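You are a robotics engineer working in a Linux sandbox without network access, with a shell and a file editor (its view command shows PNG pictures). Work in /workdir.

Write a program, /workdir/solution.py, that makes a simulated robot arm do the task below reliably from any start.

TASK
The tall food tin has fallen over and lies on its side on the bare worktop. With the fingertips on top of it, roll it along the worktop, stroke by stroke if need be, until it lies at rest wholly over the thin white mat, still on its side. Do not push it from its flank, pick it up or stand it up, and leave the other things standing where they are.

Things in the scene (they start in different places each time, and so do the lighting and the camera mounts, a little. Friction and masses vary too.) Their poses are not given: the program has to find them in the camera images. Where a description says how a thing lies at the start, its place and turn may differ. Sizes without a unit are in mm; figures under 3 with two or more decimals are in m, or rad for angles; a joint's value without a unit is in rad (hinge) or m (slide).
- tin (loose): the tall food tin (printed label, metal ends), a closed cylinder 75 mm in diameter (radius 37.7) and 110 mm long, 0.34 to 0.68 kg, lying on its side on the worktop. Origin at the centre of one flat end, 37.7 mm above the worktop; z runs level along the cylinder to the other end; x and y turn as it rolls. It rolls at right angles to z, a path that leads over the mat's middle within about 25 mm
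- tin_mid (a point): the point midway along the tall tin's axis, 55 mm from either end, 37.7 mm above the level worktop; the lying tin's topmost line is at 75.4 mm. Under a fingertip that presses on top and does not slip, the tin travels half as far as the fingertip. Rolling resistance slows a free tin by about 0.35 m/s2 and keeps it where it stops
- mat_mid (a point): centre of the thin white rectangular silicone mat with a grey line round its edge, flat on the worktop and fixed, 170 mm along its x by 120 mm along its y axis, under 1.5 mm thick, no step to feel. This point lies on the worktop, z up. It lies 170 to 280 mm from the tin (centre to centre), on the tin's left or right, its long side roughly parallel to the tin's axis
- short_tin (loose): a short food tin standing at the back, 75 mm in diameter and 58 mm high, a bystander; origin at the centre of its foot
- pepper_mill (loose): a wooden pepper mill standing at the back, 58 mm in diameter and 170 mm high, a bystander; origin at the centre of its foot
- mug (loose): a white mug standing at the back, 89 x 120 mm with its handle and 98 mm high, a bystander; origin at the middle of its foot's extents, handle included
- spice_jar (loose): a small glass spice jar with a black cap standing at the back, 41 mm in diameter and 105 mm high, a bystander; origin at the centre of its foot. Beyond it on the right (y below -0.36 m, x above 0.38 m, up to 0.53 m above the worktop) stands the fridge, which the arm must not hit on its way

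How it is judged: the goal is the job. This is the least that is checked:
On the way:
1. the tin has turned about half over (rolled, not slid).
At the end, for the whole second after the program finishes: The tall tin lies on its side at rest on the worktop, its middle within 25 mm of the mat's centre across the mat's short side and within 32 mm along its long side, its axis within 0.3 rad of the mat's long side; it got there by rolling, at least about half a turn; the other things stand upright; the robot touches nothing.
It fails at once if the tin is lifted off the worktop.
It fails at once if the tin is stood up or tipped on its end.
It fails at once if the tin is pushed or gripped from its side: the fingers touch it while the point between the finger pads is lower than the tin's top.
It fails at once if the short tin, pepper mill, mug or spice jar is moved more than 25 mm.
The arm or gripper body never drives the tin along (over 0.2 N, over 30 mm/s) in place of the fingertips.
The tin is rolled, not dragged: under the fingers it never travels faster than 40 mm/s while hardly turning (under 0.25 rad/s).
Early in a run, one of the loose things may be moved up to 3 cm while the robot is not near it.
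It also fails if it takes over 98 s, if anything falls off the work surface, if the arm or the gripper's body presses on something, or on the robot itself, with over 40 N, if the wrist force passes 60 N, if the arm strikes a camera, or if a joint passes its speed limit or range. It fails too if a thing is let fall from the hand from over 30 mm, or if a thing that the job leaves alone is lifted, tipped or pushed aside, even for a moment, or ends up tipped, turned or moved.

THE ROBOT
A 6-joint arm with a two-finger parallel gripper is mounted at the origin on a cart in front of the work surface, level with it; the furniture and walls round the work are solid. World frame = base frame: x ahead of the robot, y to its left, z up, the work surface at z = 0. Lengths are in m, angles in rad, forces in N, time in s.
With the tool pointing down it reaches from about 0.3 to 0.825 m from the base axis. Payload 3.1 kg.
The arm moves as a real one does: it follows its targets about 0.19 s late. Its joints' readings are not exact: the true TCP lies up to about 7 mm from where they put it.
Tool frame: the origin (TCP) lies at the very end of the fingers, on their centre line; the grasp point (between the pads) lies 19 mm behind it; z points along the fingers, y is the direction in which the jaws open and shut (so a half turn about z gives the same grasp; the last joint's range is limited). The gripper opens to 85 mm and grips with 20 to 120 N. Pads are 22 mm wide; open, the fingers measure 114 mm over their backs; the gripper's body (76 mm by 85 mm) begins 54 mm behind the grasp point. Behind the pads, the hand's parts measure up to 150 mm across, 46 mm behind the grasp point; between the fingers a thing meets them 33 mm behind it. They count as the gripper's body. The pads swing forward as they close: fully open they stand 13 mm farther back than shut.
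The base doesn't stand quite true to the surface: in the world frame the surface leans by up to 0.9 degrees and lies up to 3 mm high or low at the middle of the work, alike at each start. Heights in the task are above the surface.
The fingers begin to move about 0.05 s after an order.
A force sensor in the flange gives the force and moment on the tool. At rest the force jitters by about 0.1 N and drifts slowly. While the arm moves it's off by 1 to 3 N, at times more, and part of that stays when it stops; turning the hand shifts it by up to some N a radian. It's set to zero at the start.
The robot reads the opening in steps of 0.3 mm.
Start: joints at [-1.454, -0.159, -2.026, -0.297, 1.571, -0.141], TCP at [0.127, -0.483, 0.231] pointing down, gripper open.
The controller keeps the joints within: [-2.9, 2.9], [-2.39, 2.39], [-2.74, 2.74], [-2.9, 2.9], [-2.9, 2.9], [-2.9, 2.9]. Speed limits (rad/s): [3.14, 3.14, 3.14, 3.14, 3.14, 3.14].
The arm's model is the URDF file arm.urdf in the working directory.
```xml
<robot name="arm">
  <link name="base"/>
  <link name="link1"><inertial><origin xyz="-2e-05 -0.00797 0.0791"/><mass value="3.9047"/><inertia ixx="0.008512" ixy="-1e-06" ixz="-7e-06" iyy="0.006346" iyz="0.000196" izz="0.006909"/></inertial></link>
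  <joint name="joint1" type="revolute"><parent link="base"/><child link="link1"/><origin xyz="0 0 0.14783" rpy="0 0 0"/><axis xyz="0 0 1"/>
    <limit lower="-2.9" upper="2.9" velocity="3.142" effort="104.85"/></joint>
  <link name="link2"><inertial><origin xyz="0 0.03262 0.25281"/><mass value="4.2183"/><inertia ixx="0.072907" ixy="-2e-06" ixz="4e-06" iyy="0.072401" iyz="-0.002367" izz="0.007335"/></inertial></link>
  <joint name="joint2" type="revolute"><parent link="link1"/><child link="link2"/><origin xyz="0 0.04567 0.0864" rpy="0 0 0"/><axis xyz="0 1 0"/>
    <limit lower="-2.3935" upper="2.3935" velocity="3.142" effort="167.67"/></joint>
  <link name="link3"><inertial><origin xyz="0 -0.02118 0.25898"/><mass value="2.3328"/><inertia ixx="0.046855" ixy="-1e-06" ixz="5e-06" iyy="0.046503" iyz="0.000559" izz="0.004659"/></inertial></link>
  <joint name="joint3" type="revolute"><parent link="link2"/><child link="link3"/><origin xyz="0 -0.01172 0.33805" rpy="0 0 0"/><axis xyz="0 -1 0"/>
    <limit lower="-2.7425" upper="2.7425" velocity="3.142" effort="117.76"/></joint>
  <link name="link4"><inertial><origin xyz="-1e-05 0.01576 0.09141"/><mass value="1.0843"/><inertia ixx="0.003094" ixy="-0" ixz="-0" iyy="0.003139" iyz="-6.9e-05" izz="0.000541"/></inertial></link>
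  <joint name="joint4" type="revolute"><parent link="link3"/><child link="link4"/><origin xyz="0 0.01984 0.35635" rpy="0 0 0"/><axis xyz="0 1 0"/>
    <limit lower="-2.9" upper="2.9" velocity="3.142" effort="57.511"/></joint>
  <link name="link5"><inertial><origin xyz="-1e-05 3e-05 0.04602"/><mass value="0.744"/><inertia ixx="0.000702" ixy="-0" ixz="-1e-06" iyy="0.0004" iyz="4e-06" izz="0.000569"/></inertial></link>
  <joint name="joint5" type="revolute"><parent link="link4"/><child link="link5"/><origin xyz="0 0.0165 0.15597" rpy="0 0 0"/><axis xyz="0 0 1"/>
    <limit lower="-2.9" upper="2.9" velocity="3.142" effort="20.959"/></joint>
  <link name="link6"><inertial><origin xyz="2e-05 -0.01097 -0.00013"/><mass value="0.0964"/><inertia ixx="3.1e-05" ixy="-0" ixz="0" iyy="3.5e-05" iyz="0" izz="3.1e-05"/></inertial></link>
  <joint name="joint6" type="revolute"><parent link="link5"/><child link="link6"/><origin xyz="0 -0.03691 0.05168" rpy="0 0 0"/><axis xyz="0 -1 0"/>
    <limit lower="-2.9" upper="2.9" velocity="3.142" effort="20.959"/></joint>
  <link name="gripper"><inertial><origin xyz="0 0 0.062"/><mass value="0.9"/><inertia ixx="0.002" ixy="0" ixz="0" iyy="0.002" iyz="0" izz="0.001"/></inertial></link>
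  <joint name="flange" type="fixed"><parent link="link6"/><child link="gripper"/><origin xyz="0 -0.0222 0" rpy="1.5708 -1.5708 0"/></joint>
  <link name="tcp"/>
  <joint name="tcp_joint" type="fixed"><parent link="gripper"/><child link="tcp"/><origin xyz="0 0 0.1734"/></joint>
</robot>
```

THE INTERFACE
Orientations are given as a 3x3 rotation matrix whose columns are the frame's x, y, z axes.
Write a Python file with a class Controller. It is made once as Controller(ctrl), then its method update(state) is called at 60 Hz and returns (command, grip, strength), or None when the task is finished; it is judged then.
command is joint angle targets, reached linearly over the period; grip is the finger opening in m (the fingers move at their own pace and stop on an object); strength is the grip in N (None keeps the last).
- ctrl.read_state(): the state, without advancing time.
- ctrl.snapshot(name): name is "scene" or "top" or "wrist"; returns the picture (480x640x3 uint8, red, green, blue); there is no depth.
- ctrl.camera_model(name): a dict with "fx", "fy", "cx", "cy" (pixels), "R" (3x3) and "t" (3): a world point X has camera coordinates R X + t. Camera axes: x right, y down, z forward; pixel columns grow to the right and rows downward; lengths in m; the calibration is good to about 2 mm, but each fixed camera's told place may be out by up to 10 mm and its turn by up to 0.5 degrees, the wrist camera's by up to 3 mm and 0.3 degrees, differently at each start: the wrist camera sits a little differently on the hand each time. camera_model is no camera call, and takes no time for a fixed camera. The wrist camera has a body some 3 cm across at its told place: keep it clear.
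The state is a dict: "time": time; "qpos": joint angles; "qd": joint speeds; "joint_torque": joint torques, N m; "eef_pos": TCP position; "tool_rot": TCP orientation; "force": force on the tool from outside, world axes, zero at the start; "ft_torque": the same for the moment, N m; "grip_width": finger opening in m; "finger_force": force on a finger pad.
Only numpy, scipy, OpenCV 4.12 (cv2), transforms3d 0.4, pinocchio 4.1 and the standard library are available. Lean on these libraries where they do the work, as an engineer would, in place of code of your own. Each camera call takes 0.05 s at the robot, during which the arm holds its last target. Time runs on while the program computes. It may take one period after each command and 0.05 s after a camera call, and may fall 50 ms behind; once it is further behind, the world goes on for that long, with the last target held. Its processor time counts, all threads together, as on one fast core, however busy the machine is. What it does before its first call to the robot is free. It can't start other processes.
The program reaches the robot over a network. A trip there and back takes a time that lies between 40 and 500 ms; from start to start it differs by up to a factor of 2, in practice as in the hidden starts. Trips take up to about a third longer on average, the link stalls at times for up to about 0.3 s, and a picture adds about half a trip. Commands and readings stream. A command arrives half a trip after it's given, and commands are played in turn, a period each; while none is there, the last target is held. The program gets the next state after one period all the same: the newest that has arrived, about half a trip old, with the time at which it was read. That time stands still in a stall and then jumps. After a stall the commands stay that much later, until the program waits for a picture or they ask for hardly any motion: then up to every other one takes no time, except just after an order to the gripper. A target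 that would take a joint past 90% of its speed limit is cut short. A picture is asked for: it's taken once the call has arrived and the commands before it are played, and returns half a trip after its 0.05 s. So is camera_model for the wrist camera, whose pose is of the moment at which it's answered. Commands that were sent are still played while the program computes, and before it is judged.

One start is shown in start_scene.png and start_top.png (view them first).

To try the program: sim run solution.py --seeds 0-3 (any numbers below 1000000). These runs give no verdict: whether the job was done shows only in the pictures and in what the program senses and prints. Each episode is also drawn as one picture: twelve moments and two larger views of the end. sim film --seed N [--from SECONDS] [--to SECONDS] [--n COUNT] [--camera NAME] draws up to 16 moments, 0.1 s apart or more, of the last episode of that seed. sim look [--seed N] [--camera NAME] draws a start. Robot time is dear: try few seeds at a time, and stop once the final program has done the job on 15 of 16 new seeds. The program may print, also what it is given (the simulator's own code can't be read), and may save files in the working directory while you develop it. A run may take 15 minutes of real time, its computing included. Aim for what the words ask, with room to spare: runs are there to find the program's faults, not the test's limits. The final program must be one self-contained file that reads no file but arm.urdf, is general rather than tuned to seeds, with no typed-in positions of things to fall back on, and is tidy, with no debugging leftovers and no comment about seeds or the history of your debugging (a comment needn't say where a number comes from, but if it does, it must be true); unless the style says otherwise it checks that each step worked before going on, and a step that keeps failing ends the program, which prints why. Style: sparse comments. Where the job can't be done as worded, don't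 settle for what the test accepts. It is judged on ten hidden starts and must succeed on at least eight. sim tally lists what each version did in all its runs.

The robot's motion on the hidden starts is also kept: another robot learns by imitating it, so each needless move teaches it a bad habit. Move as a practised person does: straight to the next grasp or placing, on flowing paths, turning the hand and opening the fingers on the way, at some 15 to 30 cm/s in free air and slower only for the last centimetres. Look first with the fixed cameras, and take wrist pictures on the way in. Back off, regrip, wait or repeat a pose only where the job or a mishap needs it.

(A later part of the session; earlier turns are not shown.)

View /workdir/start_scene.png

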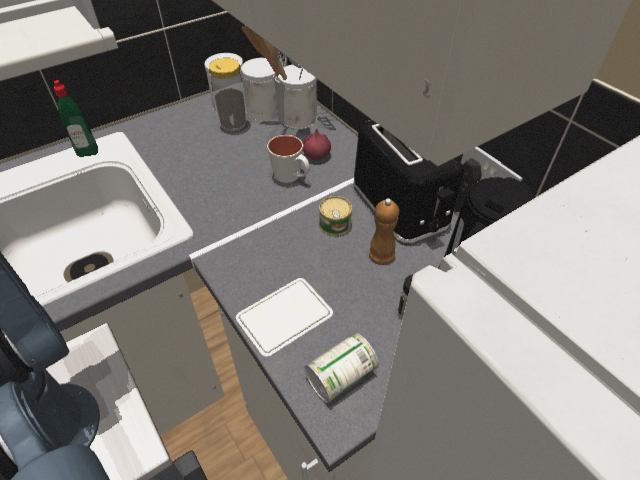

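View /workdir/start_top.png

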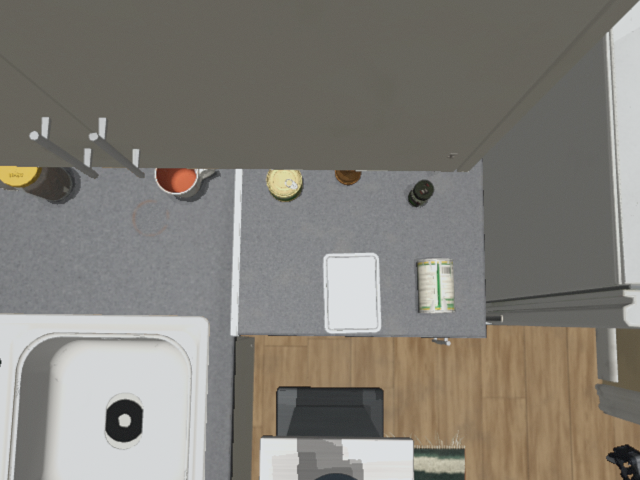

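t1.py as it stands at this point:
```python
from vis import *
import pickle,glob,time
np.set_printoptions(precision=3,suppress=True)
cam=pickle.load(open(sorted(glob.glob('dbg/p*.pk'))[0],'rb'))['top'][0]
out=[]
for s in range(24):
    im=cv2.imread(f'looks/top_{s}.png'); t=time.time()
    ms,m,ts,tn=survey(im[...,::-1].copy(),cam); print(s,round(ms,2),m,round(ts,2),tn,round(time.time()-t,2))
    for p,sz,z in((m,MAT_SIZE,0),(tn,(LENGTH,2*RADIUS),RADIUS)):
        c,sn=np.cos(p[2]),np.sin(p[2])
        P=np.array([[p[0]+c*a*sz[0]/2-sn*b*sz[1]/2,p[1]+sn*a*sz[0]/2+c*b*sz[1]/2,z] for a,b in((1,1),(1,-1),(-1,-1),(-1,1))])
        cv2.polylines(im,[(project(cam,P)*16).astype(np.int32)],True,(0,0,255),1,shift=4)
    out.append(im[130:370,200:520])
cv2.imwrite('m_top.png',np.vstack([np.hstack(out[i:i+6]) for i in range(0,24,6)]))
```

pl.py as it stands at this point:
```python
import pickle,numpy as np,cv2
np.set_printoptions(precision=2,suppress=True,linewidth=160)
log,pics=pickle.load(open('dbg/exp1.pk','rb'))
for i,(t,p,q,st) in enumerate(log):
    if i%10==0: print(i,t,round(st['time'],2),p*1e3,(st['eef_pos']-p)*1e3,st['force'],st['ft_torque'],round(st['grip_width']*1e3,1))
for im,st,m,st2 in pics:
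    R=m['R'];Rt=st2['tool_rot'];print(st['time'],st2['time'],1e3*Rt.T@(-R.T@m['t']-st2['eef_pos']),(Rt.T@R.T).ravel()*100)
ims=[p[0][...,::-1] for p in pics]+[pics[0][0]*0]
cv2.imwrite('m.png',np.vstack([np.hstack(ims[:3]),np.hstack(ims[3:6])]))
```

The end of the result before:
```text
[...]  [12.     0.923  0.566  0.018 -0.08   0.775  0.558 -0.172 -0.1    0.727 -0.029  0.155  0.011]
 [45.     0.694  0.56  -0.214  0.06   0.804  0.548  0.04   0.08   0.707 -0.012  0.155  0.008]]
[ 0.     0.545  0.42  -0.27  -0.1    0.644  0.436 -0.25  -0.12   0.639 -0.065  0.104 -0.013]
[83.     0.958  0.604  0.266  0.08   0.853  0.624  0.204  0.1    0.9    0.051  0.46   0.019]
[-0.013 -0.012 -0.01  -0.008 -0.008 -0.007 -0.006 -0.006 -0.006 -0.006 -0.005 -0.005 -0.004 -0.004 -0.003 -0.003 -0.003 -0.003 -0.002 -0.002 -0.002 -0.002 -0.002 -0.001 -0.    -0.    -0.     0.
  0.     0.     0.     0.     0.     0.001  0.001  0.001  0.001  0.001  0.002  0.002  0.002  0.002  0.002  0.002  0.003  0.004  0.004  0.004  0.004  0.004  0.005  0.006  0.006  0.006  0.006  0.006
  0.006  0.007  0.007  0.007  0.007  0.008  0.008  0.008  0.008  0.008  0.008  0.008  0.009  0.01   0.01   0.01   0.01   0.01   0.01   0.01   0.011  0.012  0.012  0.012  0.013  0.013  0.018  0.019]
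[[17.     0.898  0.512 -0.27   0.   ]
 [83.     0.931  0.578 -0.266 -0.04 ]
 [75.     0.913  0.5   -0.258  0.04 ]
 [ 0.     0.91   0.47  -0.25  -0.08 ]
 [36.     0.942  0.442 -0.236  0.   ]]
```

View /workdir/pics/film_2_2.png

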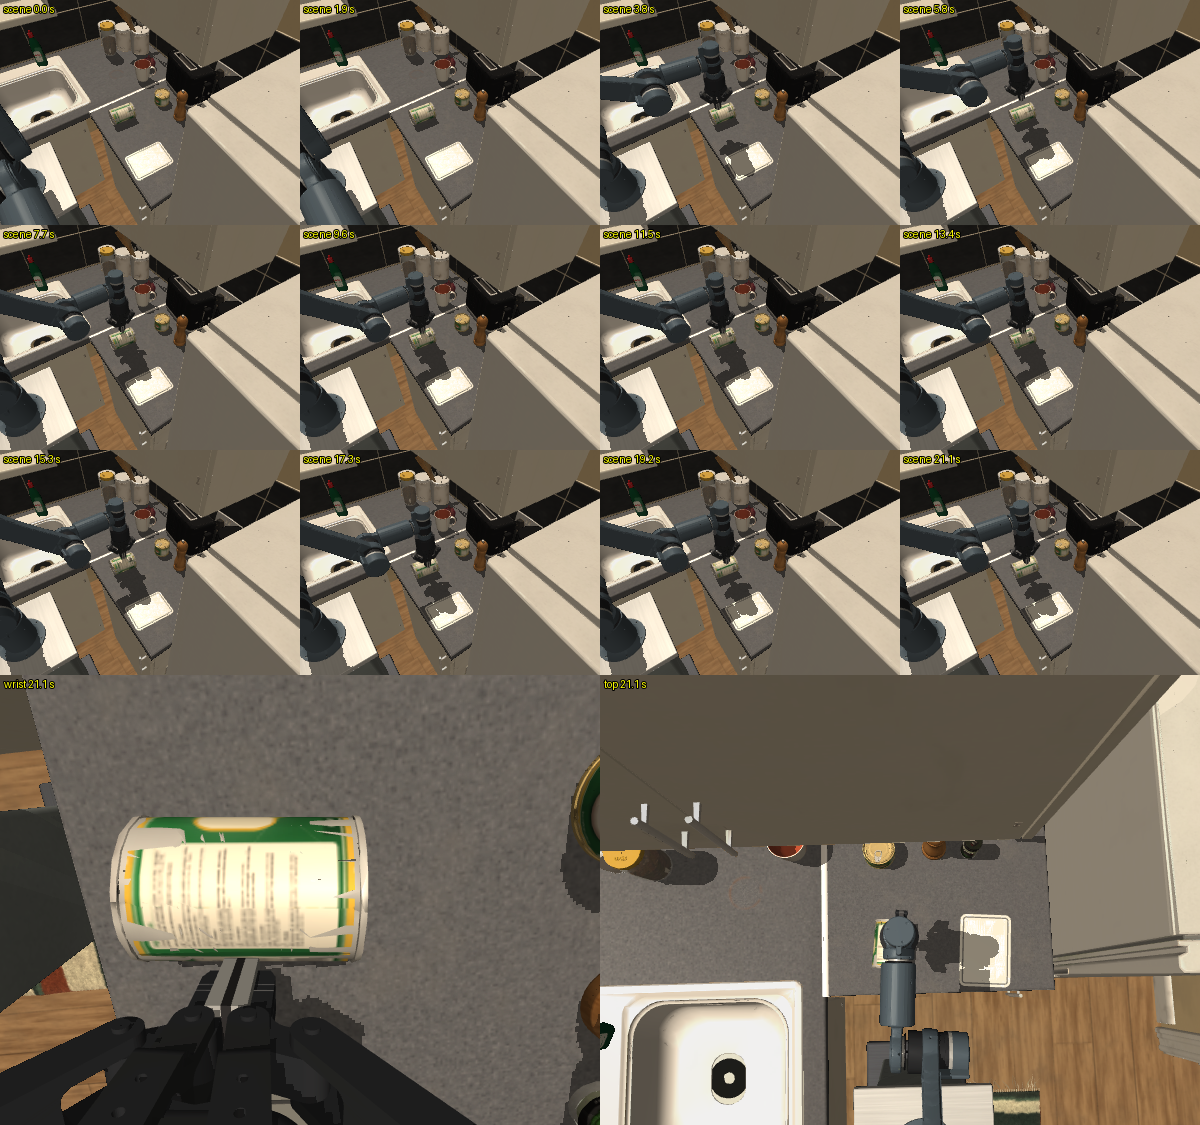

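```bash
cd /workdir; python -c "
import cv2,numpy as np
im=[cv2.putText(cv2.imread(f'looks/top_{s}.png')[140:360,170:510].copy(),str(s),(5,20),0,.6,(0,0,255)) for s in range(24,84)]
cv2.imwrite('m_top.png',cv2.resize(np.vstack([np.hstack(im[i:i+6]) for i in range(0,60,6)]),None,fx=.9,fy=.9,interpolation=cv2.INTER_AREA))"
```

View /workdir/m_top.png

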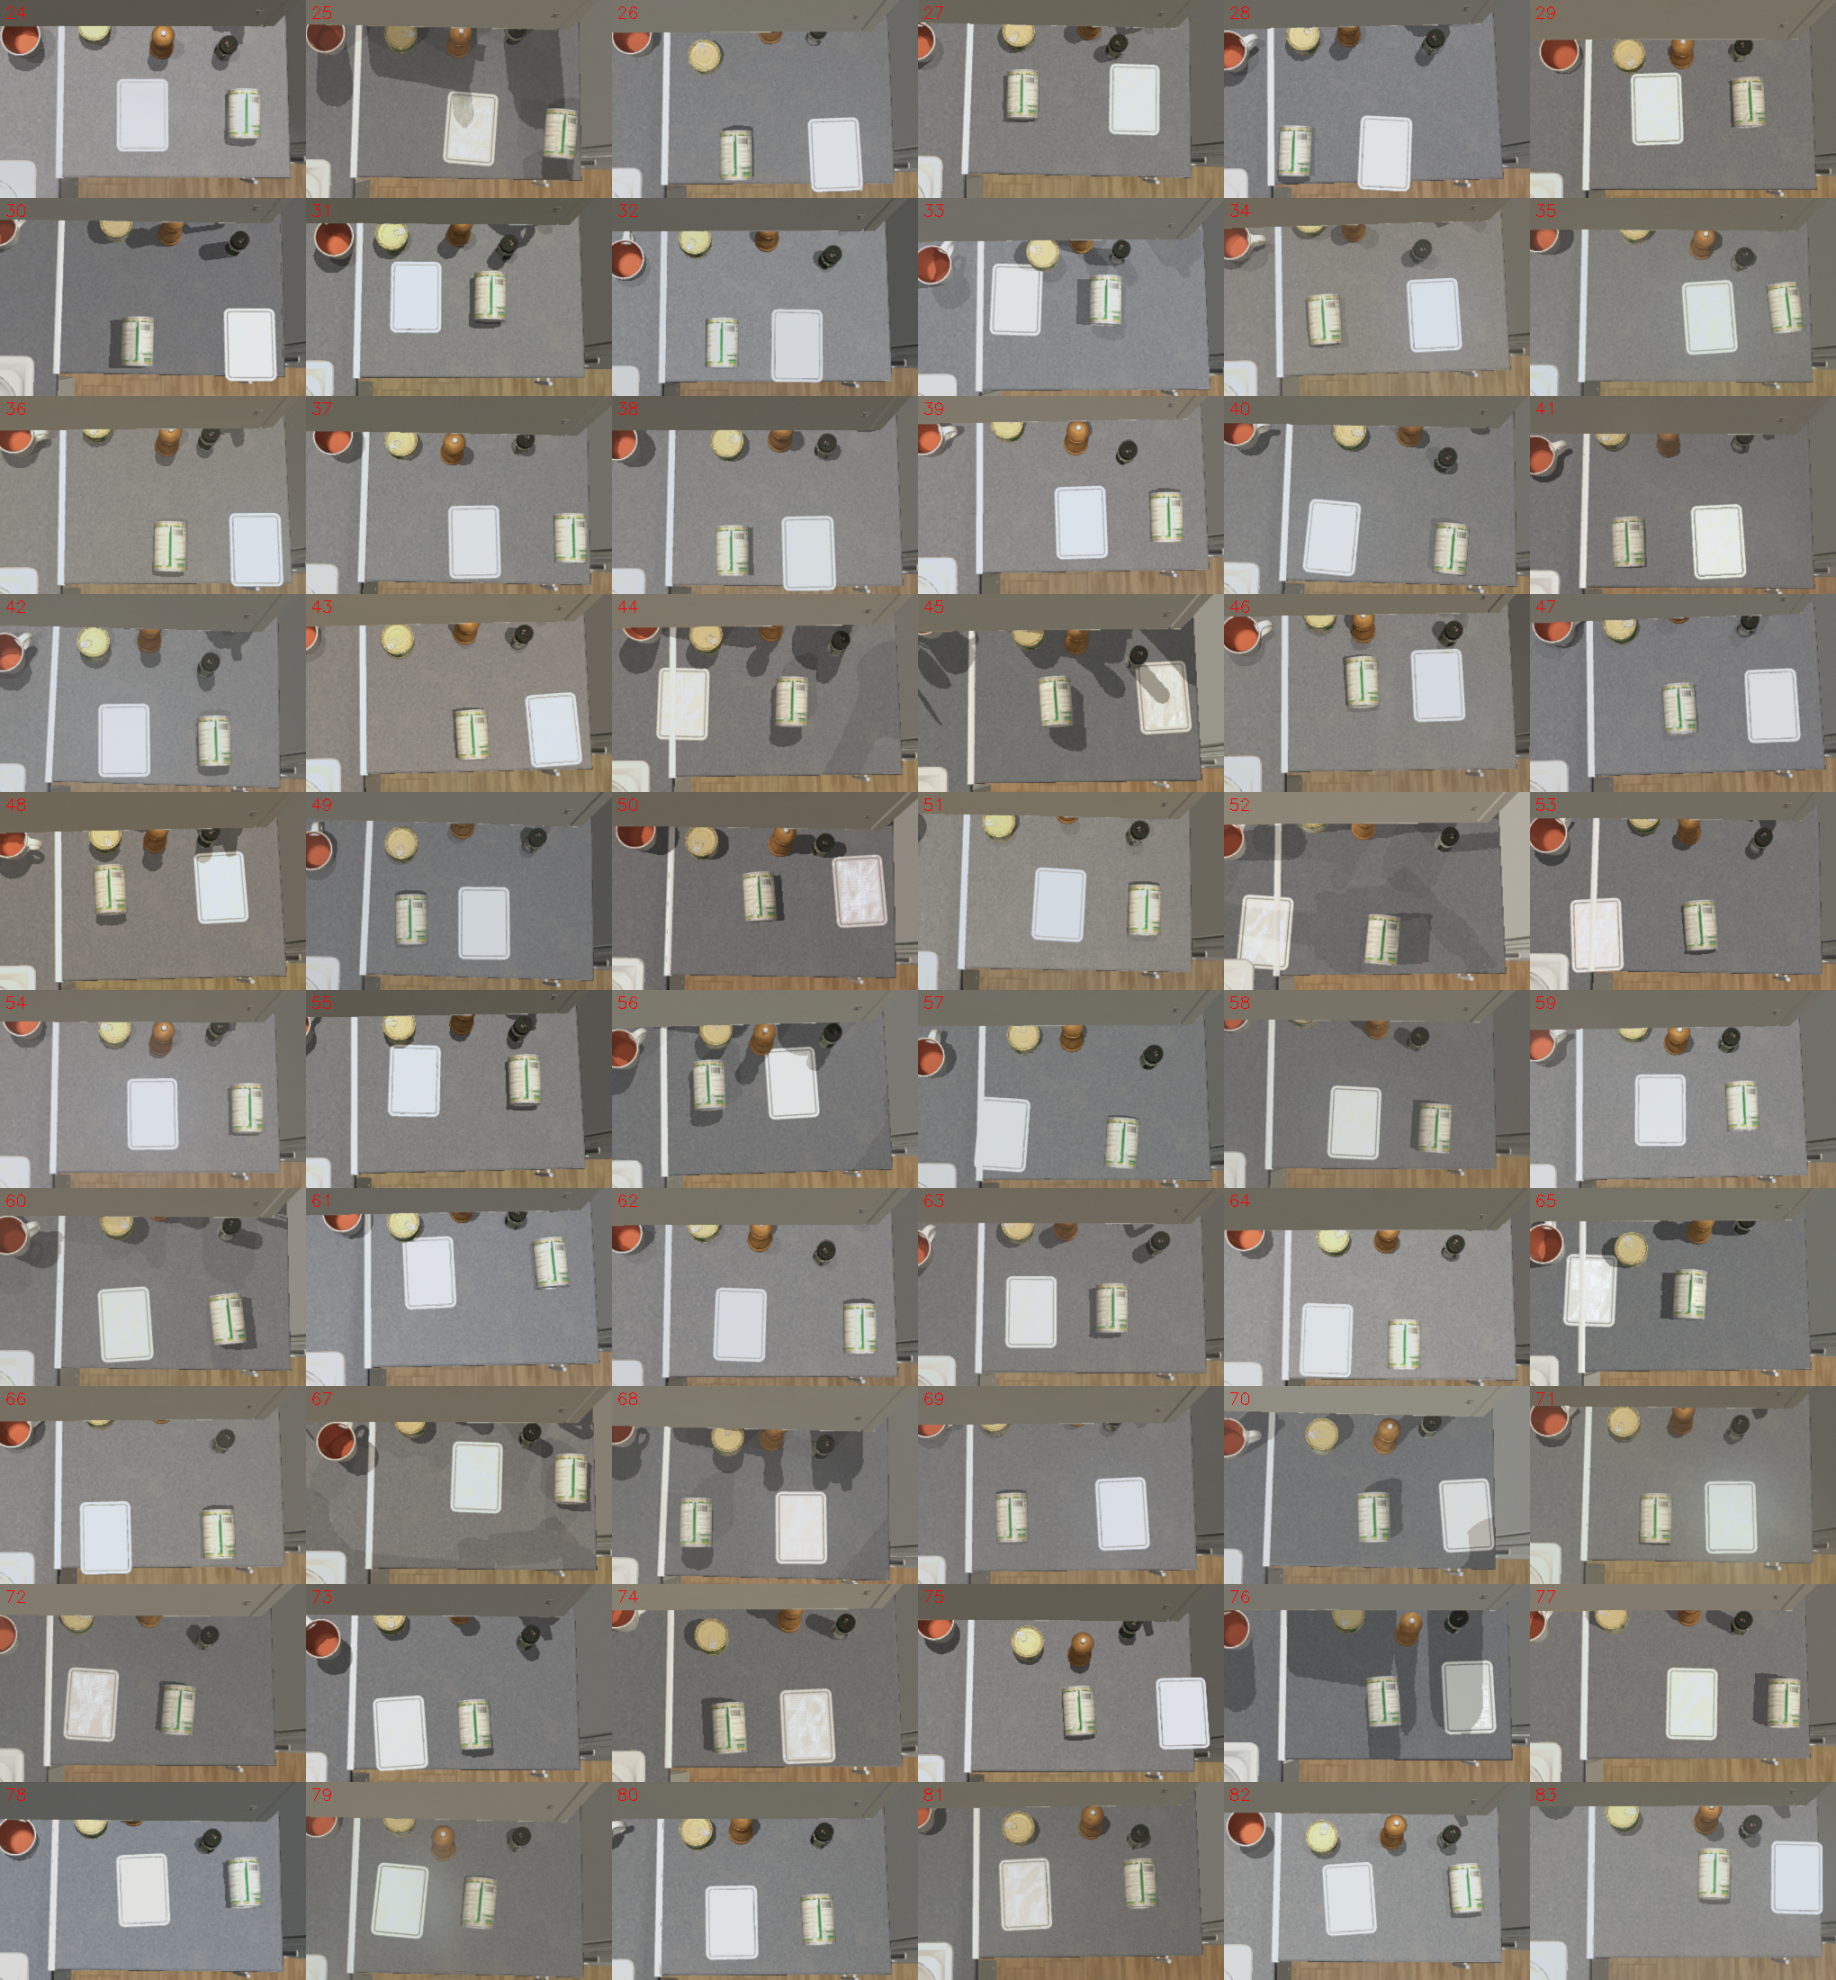

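```bash
cd /workdir; cat > solution.py <<'E'
"""Roll the fallen tin onto the mat with strokes of the shut fingertips.

Poses of the tin and the mat are [x, y, z, yaw]: the middle and the heading of the long axis.
"""
import itertools
import os

import cv2
import numpy as np
import pinocchio as pin

DT = 1 / 60
UP = np.array([0.0, 0.0, 1.0])

RADIUS, LENGTH = 0.0377, 0.110
MAT_LENGTH, MAT_WIDTH = 0.170, 0.120
FRIDGE_Y = -0.36

HALF_TIP = 0.011
TIP_Y_MIN = FRIDGE_Y + 0.06
TIP_SETBACK = 0.010  # towards the robot, to keep the knuckles off the things at the back
JOINT_STIFFNESS = np.array([1800.0, 1900.0, 1300.0, 550.0, 95.0, 95.0])  # approximate, N m/rad
HAND_IN_PICTURE = np.array([(222, 285), (312, 285), (318, 350), (365, 350), (545, 480),
                            (0, 480), (0, 395), (120, 350), (195, 350)])

# A stroke's phase is the tin's travel from where the fingertips are centred on it.
PHASE_FIRST = -HALF_TIP - RADIUS * np.radians(25)
PHASE_LAST = HALF_TIP + RADIUS * np.radians(32)
PRESS, TOUCH, OVERLOAD = 8.0, 3.0, 42.0
AIR_SPEED, STROKE_SPEED, CREEP_SPEED = 0.28, 0.11, 0.007
GOAL_TOLERANCE = 0.010
MAX_STROKES = 12

CELL = 0.004
GRID_X, GRID_Y = np.arange(0.28, 0.80, CELL), np.arange(-0.44, 0.40, CELL)


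class Failure(Exception):
    pass


def axes(pose):
    """Level unit vectors along and across a pose's long axis."""
    c, s = np.cos(pose[3]), np.sin(pose[3])
    return np.array([c, s, 0.0]), np.array([-s, c, 0.0])


def sample(image, uv):
    return cv2.remap(image, uv.astype(np.float32), None, cv2.INTER_LINEAR,
                     borderMode=cv2.BORDER_REPLICATE)


class View:
    """A picture with its camera, in which outlines of known shapes are fitted."""

    def __init__(self, image, camera):
        self.camera = camera
        self.R, self.t = np.asarray(camera["R"]), np.asarray(camera["t"])
        self.eye = -self.R.T @ self.t
        self.colour = np.log(cv2.GaussianBlur(image.astype(np.float32), (0, 0), 0.8) + 15)
        yellowness = self.colour[..., 1] - self.colour[..., 2]
        neutral = max(float(np.median(yellowness[::8, ::8])), 0.0)
        self.label = np.clip((yellowness - neutral - 0.04) / 0.06, 0, 1)
        self.visible = np.zeros(image.shape[:2], np.float32)
        self.visible[4:-4, 4:-4] = 1

    def project(self, points):
        p, c = points @ self.R.T + self.t, self.camera
        return p[..., :2] / p[..., 2:] * [c["fx"], c["fy"]] + [c["cx"], c["cy"]]

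    def hide(self, polygon):
        polygon = np.round(polygon).astype(np.int32)
        cv2.fillPoly(self.visible, [polygon], 0)
        cv2.polylines(self.visible, [polygon], True, 0, 5)

    def plan(self, z):
        """Log colours on the level grid at height z."""
        x, y = np.meshgrid(GRID_X, GRID_Y, indexing="ij")
        return sample(self.colour, self.project(np.dstack([x, y, np.full_like(x, z)])))

    def tin_outline(self, pose):
        along, across = axes(pose)
        turn = np.linspace(0, 2 * np.pi, 60, endpoint=False)[:, None]
        rim = RADIUS * (np.cos(turn) * across + np.sin(turn) * UP)
        rims = pose[:3] + np.vstack([rim - LENGTH / 2 * along, rim + LENGTH / 2 * along])
        return rims[cv2.convexHull(self.project(rims).astype(np.float32), returnPoints=False).ravel()]

    def mat_outline(self, pose):
        corners = np.array([(1, 1), (1, -1), (-1, -1), (-1, 1)]) * [MAT_LENGTH / 2, MAT_WIDTH / 2]
        return pose[:3] + corners @ np.array(axes(pose))

    def tin_edge(self, uv, step):
        outside = uv + step
        contrast = np.linalg.norm(sample(self.colour, uv - step) - sample(self.colour, outside), axis=-1)
        return np.tanh(contrast / 0.35) * (1 - 0.8 * sample(self.label, outside + step))

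    def mat_edge(self, uv, step):
        contrast = (sample(self.colour, uv - step) - sample(self.colour, uv + step)).mean(-1)
        return np.tanh(np.maximum(contrast, 0) / 0.45)

    def fit(self, outline, edge, pose, reach):
        """Coarse-to-fine search within reach (along, across, up, yaw) of pose.

        Returns the pose, the mean edge strength on its visible outline and the visible share.
        """
        cell = np.array([0.003, 0.003, 0.006, 0.05])
        for _ in range(4):
            polygon = outline(pose)
            closed = np.vstack([polygon, polygon[:1]])
            points = resample(closed, np.linspace(0, 1, 100, endpoint=False))
            uv = self.project(points)
            normal = (np.roll(uv, -1, 0) - np.roll(uv, 1, 0)) @ [[0, 1], [-1, 0]]
            normal /= np.linalg.norm(normal, axis=1, keepdims=True)
            normal *= np.sign(np.sum(normal * (uv - uv.mean(0))))
            pixels = self.camera["fx"] / np.linalg.norm(pose[:3] - self.eye)
            step = normal * max(1.3, 0.7 * cell[0] * pixels)

            counts = np.round(np.asarray(reach) / cell).astype(int)
            moves = np.array(list(itertools.product(*[range(-n, n + 1) for n in counts]))) * cell
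            shifts = moves[:, :3] @ np.array([*axes(pose), UP])
            moved = points + shifts[:, None] + moves[:, 3, None, None] * np.cross(UP, points - pose[:3])
            uv = self.project(moved)
            seen = sample(self.visible, uv)
            strength = edge(uv, step)
            best = np.argmax(((strength - 0.4) * seen).sum(1) - 1e-3 * np.abs(moves / cell).sum(1))
            pose = pose + np.r_[shifts[best], moves[best, 3]]
            cell = cell / 2
            reach = cell * [3, 3, 2, 2]
        return pose, strength[best] @ seen[best] / max(seen[best].sum(), 1), seen[best].mean()

    def fit_tin(self, pose, reach):
        return self.fit(self.tin_outline, self.tin_edge, pose, reach)

    def fit_mat(self, pose, reach):
        return self.fit(self.mat_outline, self.mat_edge, pose, reach)


def best_box(evidence, length, width):
    """Centre and score of the box that best holds the evidence, with none in a ring round it."""
    size = np.round(np.array([width, length]) / CELL / 2).astype(int) * 2 + 1
    evidence = evidence.astype(np.float32)
    inner = cv2.boxFilter(evidence, -1, tuple(size), normalize=False)
    ring = cv2.boxFilter(evidence, -1, tuple(size + 6), normalize=False) - inner
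    score = 0.65 * inner / size.prod() - 0.35 * ring / ((size + 6).prod() - size.prod())
    i, j = np.unravel_index(score.argmax(), score.shape)
    return np.array([GRID_X[i], GRID_Y[j]]), score[i, j]


def without_long_things(mask):
    """Signed evidence from a mask, neutral on things longer than the mat (the worktop's trim)."""
    mask = mask.astype(np.float32)
    wide = np.ones((1, 3), np.uint8)
    long = cv2.morphologyEx(cv2.dilate(mask, wide), cv2.MORPH_OPEN, np.ones((int(0.26 / CELL), 1), np.uint8))
    return (2 * mask - 1) * (1 - long)


def survey(view):
    """Poses of the tin and the mat in the overhead view, or None."""
    flat = view.plan(0.0)
    worktop = np.median(flat[(GRID_X > 0.42) & (GRID_X < 0.62)].reshape(-1, 3), axis=0)
    white = np.clip(((flat - worktop).min(2) - 0.1) / 0.15, 0, 1)
    centre, mat_score = best_box(without_long_things(white), MAT_LENGTH, MAT_WIDTH)
    mat, mat_strength, _ = view.fit_mat(np.r_[centre, 0, 0], (0.012, 0.015, 0, 0.15))

    raised = view.plan(RADIUS) - worktop
    label = np.clip(np.maximum(raised.mean(2) / 0.3, (raised[..., 1] - raised[..., 2]) / 0.2), 0, 1)
    x, y = np.meshgrid(abs(GRID_X - mat[0]), abs(GRID_Y - mat[1]), indexing="ij")
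    beside_mat = (x < 0.14) & (y > 0.09) & (y < 0.36)
    centre, tin_score = best_box(np.where(beside_mat, without_long_things(label), -1), LENGTH, 2 * RADIUS)
    tin, tin_strength, _ = view.fit_tin(np.r_[centre, RADIUS, mat[3]], (0.006, 0.006, 0, 0.1))
    if min(mat_score, tin_score) < 0.35 or min(mat_strength, tin_strength) < 0.3:
        return None
    return tin, mat


def arc_lengths(points):
    return np.r_[0, np.cumsum(np.linalg.norm(np.diff(points, axis=0), axis=1))]


def resample(points, shares):
    """Points at the given shares of a polyline's length."""
    s = arc_lengths(points)
    return np.column_stack([np.interp(shares * s[-1], s, column) for column in points.T])


def bezier(a, b, c, d):
    u = np.linspace(0, 1, 100)[:, None]
    return (1 - u) ** 3 * a + 3 * u * (1 - u) ** 2 * b + 3 * u ** 2 * (1 - u) * c + u ** 3 * d


def smoothstep(u):
    u = np.clip(u, 0, 1)
    return u * u * (3 - 2 * u)


def progress(length, speed, ramp):
    """Share of a path done at each period, with smooth speed ramps at both ends."""
    duration = max(length / speed, ramp) + ramp
    t = np.arange(DT / 2, duration, DT)
    done = np.cumsum(smoothstep(t / ramp) * smoothstep((duration - t) / ramp))
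    return done / done[-1]


def tip_on_tin(phase):
    """The fingertips' lead over the tin's axis, their drop below its top, and the contact's angle.

    The tin first rolls along the flat of the tips; beyond it, their edge turns with the tin.
    """
    flat = np.clip(phase, -HALF_TIP, HALF_TIP)
    angle = (phase - flat) / RADIUS
    return flat + RADIUS * np.sin(angle), RADIUS * (1 - np.cos(angle)), angle


def hand_rotation(tin):
    """Pointing down, jaws along the tin's axis, the camera on the side away from the fridge."""
    along, across = axes(tin)
    return np.column_stack([across, along, -UP])


class Controller:
    def __init__(self, ctrl):
        here = os.path.join(os.path.dirname(os.path.abspath(globals().get("__file__", "."))), "arm.urdf")
        self.model = pin.buildModelFromUrdf(here if os.path.exists(here) else "arm.urdf")
        self.data = self.model.createData()
        self.tcp = self.model.getFrameId("tcp")
        self.ctrl = ctrl
        self.state = ctrl.read_state()
        self.q = self.command = np.array(self.state["qpos"])
        self.position = np.array(self.state["eef_pos"])
        self.rotation = np.array(self.state["tool_rot"])
        self.push = np.zeros(3)
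        self.force = self.zero = np.zeros(3)
        self.top = None
        self.steps = self.job()

    def update(self, state):
        self.state = state
        self.force = self.force + 0.3 * (state["force"] - self.zero - self.force)
        try:
            return next(self.steps), 0.0, 40.0
        except StopIteration:
            return None

    def aim(self, position, rotation, push):
        """Joint targets for a pose, offset so that the springy joints exert push when blocked."""
        for _ in range(3):
            jacobian = pin.computeFrameJacobian(self.model, self.data, self.q, self.tcp, pin.LOCAL_WORLD_ALIGNED)
            now = pin.updateFramePlacement(self.model, self.data, self.tcp)
            error = np.r_[position - now.translation, pin.log3(rotation @ now.rotation.T)]
            self.q = self.q + np.linalg.solve(jacobian, error)
        self.position, self.rotation, self.push = position, rotation, push
        self.command = self.q + jacobian[:3].T @ push / JOINT_STIFFNESS
        return self.command

    def hold(self, seconds):
        for _ in range(round(seconds / DT)):
            yield self.command

    def travel(self, path, rotation, speed, ramp, push=np.zeros(3)):
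        """Follow a path, turning on the way, easing off the old push and ending with the new."""
        start, old_push = self.rotation, self.push
        turn = pin.log3(rotation @ start.T)
        if abs(turn[2]) > 2 and turn[2] < 0:
            turn *= 1 - 2 * np.pi / np.linalg.norm(turn)  # the way that joint 6 has room for
        shares = progress(arc_lengths(path)[-1], speed, ramp)
        for u, point in zip(shares, resample(path, shares)):
            yield self.aim(point, pin.exp3(u * turn) @ start,
                           old_push * smoothstep(1 - 8 * u) + push * smoothstep(8 * u - 7))

    def hop(self, target, rotation, push=np.zeros(3)):
        """Arc over the tin's top and come straight down on target."""
        crest = self.tin[2] + RADIUS + 0.022
        path = bezier(self.position, np.r_[self.position[:2], min(crest, self.position[2] + 0.04)],
                      np.r_[target[:2], crest], target)
        yield from self.travel(path, rotation, 0.17, 0.4, push)

    def look_from_above(self):
        for _ in range(3):
            found = survey(View(self.ctrl.snapshot("top"), self.ctrl.camera_model("top")))
            if found:
                self.tin, self.mat = found
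                return
        raise Failure("the tin and the mat were not found in the overhead picture")

    def find_wrist_mount(self):
        self.lens = self.ctrl.camera_model("wrist")
        camera = pin.SE3(np.array(self.lens["R"]), np.array(self.lens["t"]))
        self.mount = camera * pin.SE3(self.rotation, self.position)

    def wrist_view(self):
        image = self.ctrl.snapshot("wrist")
        self.state = self.ctrl.read_state()
        camera = self.mount * pin.SE3(np.array(self.state["tool_rot"]), np.array(self.state["eef_pos"])).inverse()
        view = View(image, {**self.lens, "R": camera.rotation, "t": camera.translation})
        view.hide(HAND_IN_PICTURE)
        return view

    def look_at_tin(self, reach):
        """Update the tin's pose from a wrist picture, and return that view."""
        for _ in range(3):
            view = self.wrist_view()
            tin, strength, seen = view.fit_tin(self.tin, reach)
            if strength > 0.55 and seen > 0.3:
                self.tin = tin
                return view
            reach = (0.03, 0.06, 0.006, 0.05)
        raise Failure("the tin was not found in the wrist picture")

    def look_at_mat(self, view):
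        """Update the mat's pose if enough of its outline shows beside the tin."""
        view.hide(view.project(view.tin_outline(self.tin)))
        guess = np.r_[self.mat[:2], self.tin[2] - RADIUS, self.mat[3]]
        mat, strength, seen = view.fit_mat(guess, (0.036, 0.036, 0, 0))
        if strength > 0.6 and seen > 0.35:
            self.mat = mat

    def approach(self):
        """Swing in round the fridge's corner to just above the tin."""
        hover = self.tin[:3] + (RADIUS + 0.035) * UP - TIP_SETBACK * axes(self.tin)[0]
        start = self.position
        past_fridge = np.array([0.27, FRIDGE_Y + 0.12, start[2]])
        run_in = np.array([hover[0] - 0.16, max(hover[1] - 0.08, FRIDGE_Y + 0.22), hover[2] + 0.07])
        yield from self.travel(bezier(start, past_fridge, run_in, hover), hand_rotation(self.tin), AIR_SPEED, 0.6)
        yield from self.hold(0.3)

    def distance_to_go(self):
        """Signed rolling distance to the mat's long centre line."""
        across = axes(self.mat)[1]
        return (self.mat[:3] - self.tin[:3]) @ across / (axes(self.tin)[1] @ across)

    def plan_stroke(self):
        """Direction, tip path below the tin's top, and pushes for the next of equal strokes."""
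        to_go = self.distance_to_go()
        along, across = axes(self.tin)
        ahead = np.sign(to_go) * across
        phases = np.linspace(PHASE_FIRST, PHASE_LAST, 200)
        leads = tip_on_tin(phases)[0]
        first, last = PHASE_FIRST, PHASE_LAST
        if to_go > 0:
            first = np.interp(min(TIP_Y_MIN - self.tin[1], 0), leads, phases)
        else:
            last = np.interp(max(self.tin[1] + to_go - TIP_Y_MIN, 0), leads, phases)
        full = PHASE_LAST - PHASE_FIRST
        strokes = 1 + max(np.ceil((abs(to_go) - (last - first) - 0.004) / full), 0)
        scale = min(abs(to_go) / (last - first + (strokes - 1) * full), 1)
        if strokes > 1:
            last = PHASE_LAST
        phases = np.linspace(first, last, 100) * scale
        lead, drop, angle = tip_on_tin(phases)
        rolled = phases - phases[0]
        origin = np.r_[self.tin[:2], 0] - TIP_SETBACK * along
        path = origin + np.outer(rolled + lead, ahead) - np.outer(drop, UP)
        # Pushing at the tin's line of contact with the worktop neither drives nor brakes it.
        pushes = -PRESS * (np.outer(np.tan(angle / 2), ahead) + UP)
        return rolled[-1] * ahead, path, pushes

    def feel_for_tin(self, start):
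        """Come down on the tin by touch and learn the height of its top."""
        expected = start + (self.tin[2] + RADIUS) * UP
        self.zero, self.force = np.array(self.state["force"]), np.zeros(3)
        yield from self.hop(expected + 0.002 * UP, hand_rotation(self.tin))
        while self.force[2] < TOUCH:
            if self.position[2] < expected[2] - 0.012:
                raise Failure("the fingertips did not meet the tin")
            yield self.aim(self.position - CREEP_SPEED * DT * UP, self.rotation, self.push)
        self.top = self.state["eef_pos"][2] - start[2]

    def stroke(self):
        shift, path, pushes = self.plan_stroke()
        if self.top is None:
            yield from self.feel_for_tin(path[0])
        else:
            yield from self.hop(path[0] + self.top * UP, hand_rotation(self.tin), pushes[0])
        path = path + self.top * UP
        offset, old_push = self.position - path[0], self.push
        lengths = arc_lengths(path)
        shares = progress(lengths[-1], STROKE_SPEED, 0.4)
        heights = []
        for i, (u, point) in enumerate(zip(shares, resample(path, shares))):
            if np.linalg.norm(self.force) > OVERLOAD:
                break
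            if self.force[2] > TOUCH:
                heights.append(self.state["eef_pos"][2])
            blend = smoothstep(i * DT / 0.3)
            push = pushes[np.searchsorted(lengths, u * lengths[-1])]
            yield self.aim(point + (1 - blend) * offset, self.rotation, old_push + blend * (push - old_push))
        yield from self.hold(0.15)
        self.top = max(heights) if heights else None

        before = self.tin
        self.tin = before + np.r_[shift * u, 0]
        self.look_at_mat(self.look_at_tin((0.009, 0.024, 0, 0.05)))
        return (self.tin[:3] - before[:3]) @ shift > 0.4 * shift @ shift

    def lift_off(self):
        path = np.array([self.position, np.r_[self.position[:2], self.tin[2] + RADIUS + 0.035]])
        yield from self.travel(path, self.rotation, 0.15, 0.3)
        yield from self.hold(0.3)

    def roll_to_mat(self):
        self.find_wrist_mount()
        self.look_from_above()
        yield from self.approach()
        overhead = self.tin
        view = self.look_at_tin((0.045, 0.045, 0.006, 0))
        self.look_at_mat(view)

        misses = 0
        for _ in range(MAX_STROKES):
            if (yield from self.stroke()):
                misses = 0
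            else:
                misses, self.top = misses + 1, None
                if misses == 3:
                    raise Failure("the tin does not roll under the fingertips")
            if abs(self.distance_to_go()) < GOAL_TOLERANCE:
                yield from self.lift_off()
                self.look_at_mat(self.look_at_tin((0.009, 0.024, 0, 0)))
                if abs(self.distance_to_go()) < 1.5 * GOAL_TOLERANCE:
                    return
        raise Failure("the tin has not reached the mat")

    def job(self):
        try:
            yield from self.roll_to_mat()
            along, across = np.array(axes(self.mat)) @ (self.tin[:3] - self.mat[:3])
            print(f"Tin on the mat: {along * 1e3:.0f} mm along and {across * 1e3:.0f} mm across from its centre.")
        except Failure as failure:
            print(f"Stopped: {failure}.")
            if self.position[2] < 2 * RADIUS + 0.02:
                yield from self.lift_off()
E
cat > t3.py <<'E'
from solution import *
import pickle,glob,time
np.set_printoptions(precision=4,suppress=True)
cv2.setNumThreads(1)
cam=pickle.load(open(sorted(glob.glob('dbg/p*.pk'))[0],'rb'))['top'][0]
of=View.fit; rec=[]
def fit(s,*a):
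    r=of(s,*a); rec.append(round(float(r[1]),2)); return r
View.fit=fit
import solution; ob=best_box
def bb(*a):
    r=ob(*a); rec.append(round(float(r[1]),2)); return r
solution.best_box=bb
out=[];R=[]
for s in range(84):
    im=cv2.imread(f'looks/top_{s}.png'); t=time.time(); rec.clear()
    v=View(im[...,::-1].copy(),cam); r=survey(v); R.append(rec.copy()); dt=time.time()-t
    if r is None: print('none',s,rec)
    else:
      for o in (v.tin_outline(r[0]),v.mat_outline(r[1])): cv2.polylines(im,[(v.project(o)*16).astype(np.int32)],True,(0,0,255),1,shift=4)
    out.append(cv2.putText(im[170:360,190:500].copy(),str(s),(5,20),0,.6,(0,0,255)))
print(dt,np.sort(np.array(R),0)[:5],np.argsort(np.array(R),0)[:5])
cv2.imwrite('m_top.png',np.vstack([np.hstack(out[i:i+7]) for i in range(0,84,7)]))
log,pics=pickle.load(open('dbg/exp1.pk','rb')); out=[]
for im,st,m,_ in pics:
    t=time.time();v=View(im,m); v.hide(HAND_IN_PICTURE); p,a,b=v.fit_tin(np.array([.484,.096,RADIUS,-.1]),(.045,.045,.006,0)); print(p,a,b,st['eef_pos'],time.time()-t)
    im=im[...,::-1].copy(); cv2.polylines(im,[(v.project(v.tin_outline(p))*16).astype(np.int32),HAND_IN_PICTURE.astype(np.int32)*16],True,(0,0,255),1,shift=4); out.append(im)
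cv2.imwrite('m.png',np.vstack([np.hstack(out[:2]),np.hstack(out[2:4])]))
E
python t3.py
```

View /workdir/m_top.png

View /workdir/m.png

```text
0.15086078643798828 [[0.52 0.51 0.57 0.49]
 [0.72 0.51 0.59 0.5 ]
 [0.72 0.54 0.65 0.51]
 [0.75 0.54 0.65 0.51]
 [0.76 0.56 0.66 0.52]] [[52 15  8 64]
 [14 24 26 80]
 [65 54 25 22]
 [53 82 54 81]
 [45  5 64 59]]
[ 0.4794  0.0912  0.0377 -0.0875] 0.79904747 0.85 [0.484 0.096 0.13 ] 0.158477783203125
[ 0.4793  0.0908  0.0362 -0.0875] 0.82167405 0.7308203 [0.4841 0.096  0.0921] 0.1202244758605957
[ 0.4805  0.0907  0.0362 -0.0875] 0.81781864 0.69 [0.4853 0.0963 0.0803] 0.13460254669189453
[ 0.4733  0.0647  0.034  -0.0938] 0.7707206 0.89 [0.4804 0.0415 0.0757] 0.12200641632080078
[ 0.479   0.0652  0.0362 -0.1   ] 0.8318342 0.89 [0.4789 0.0463 0.0963] 0.1162559986114502
```

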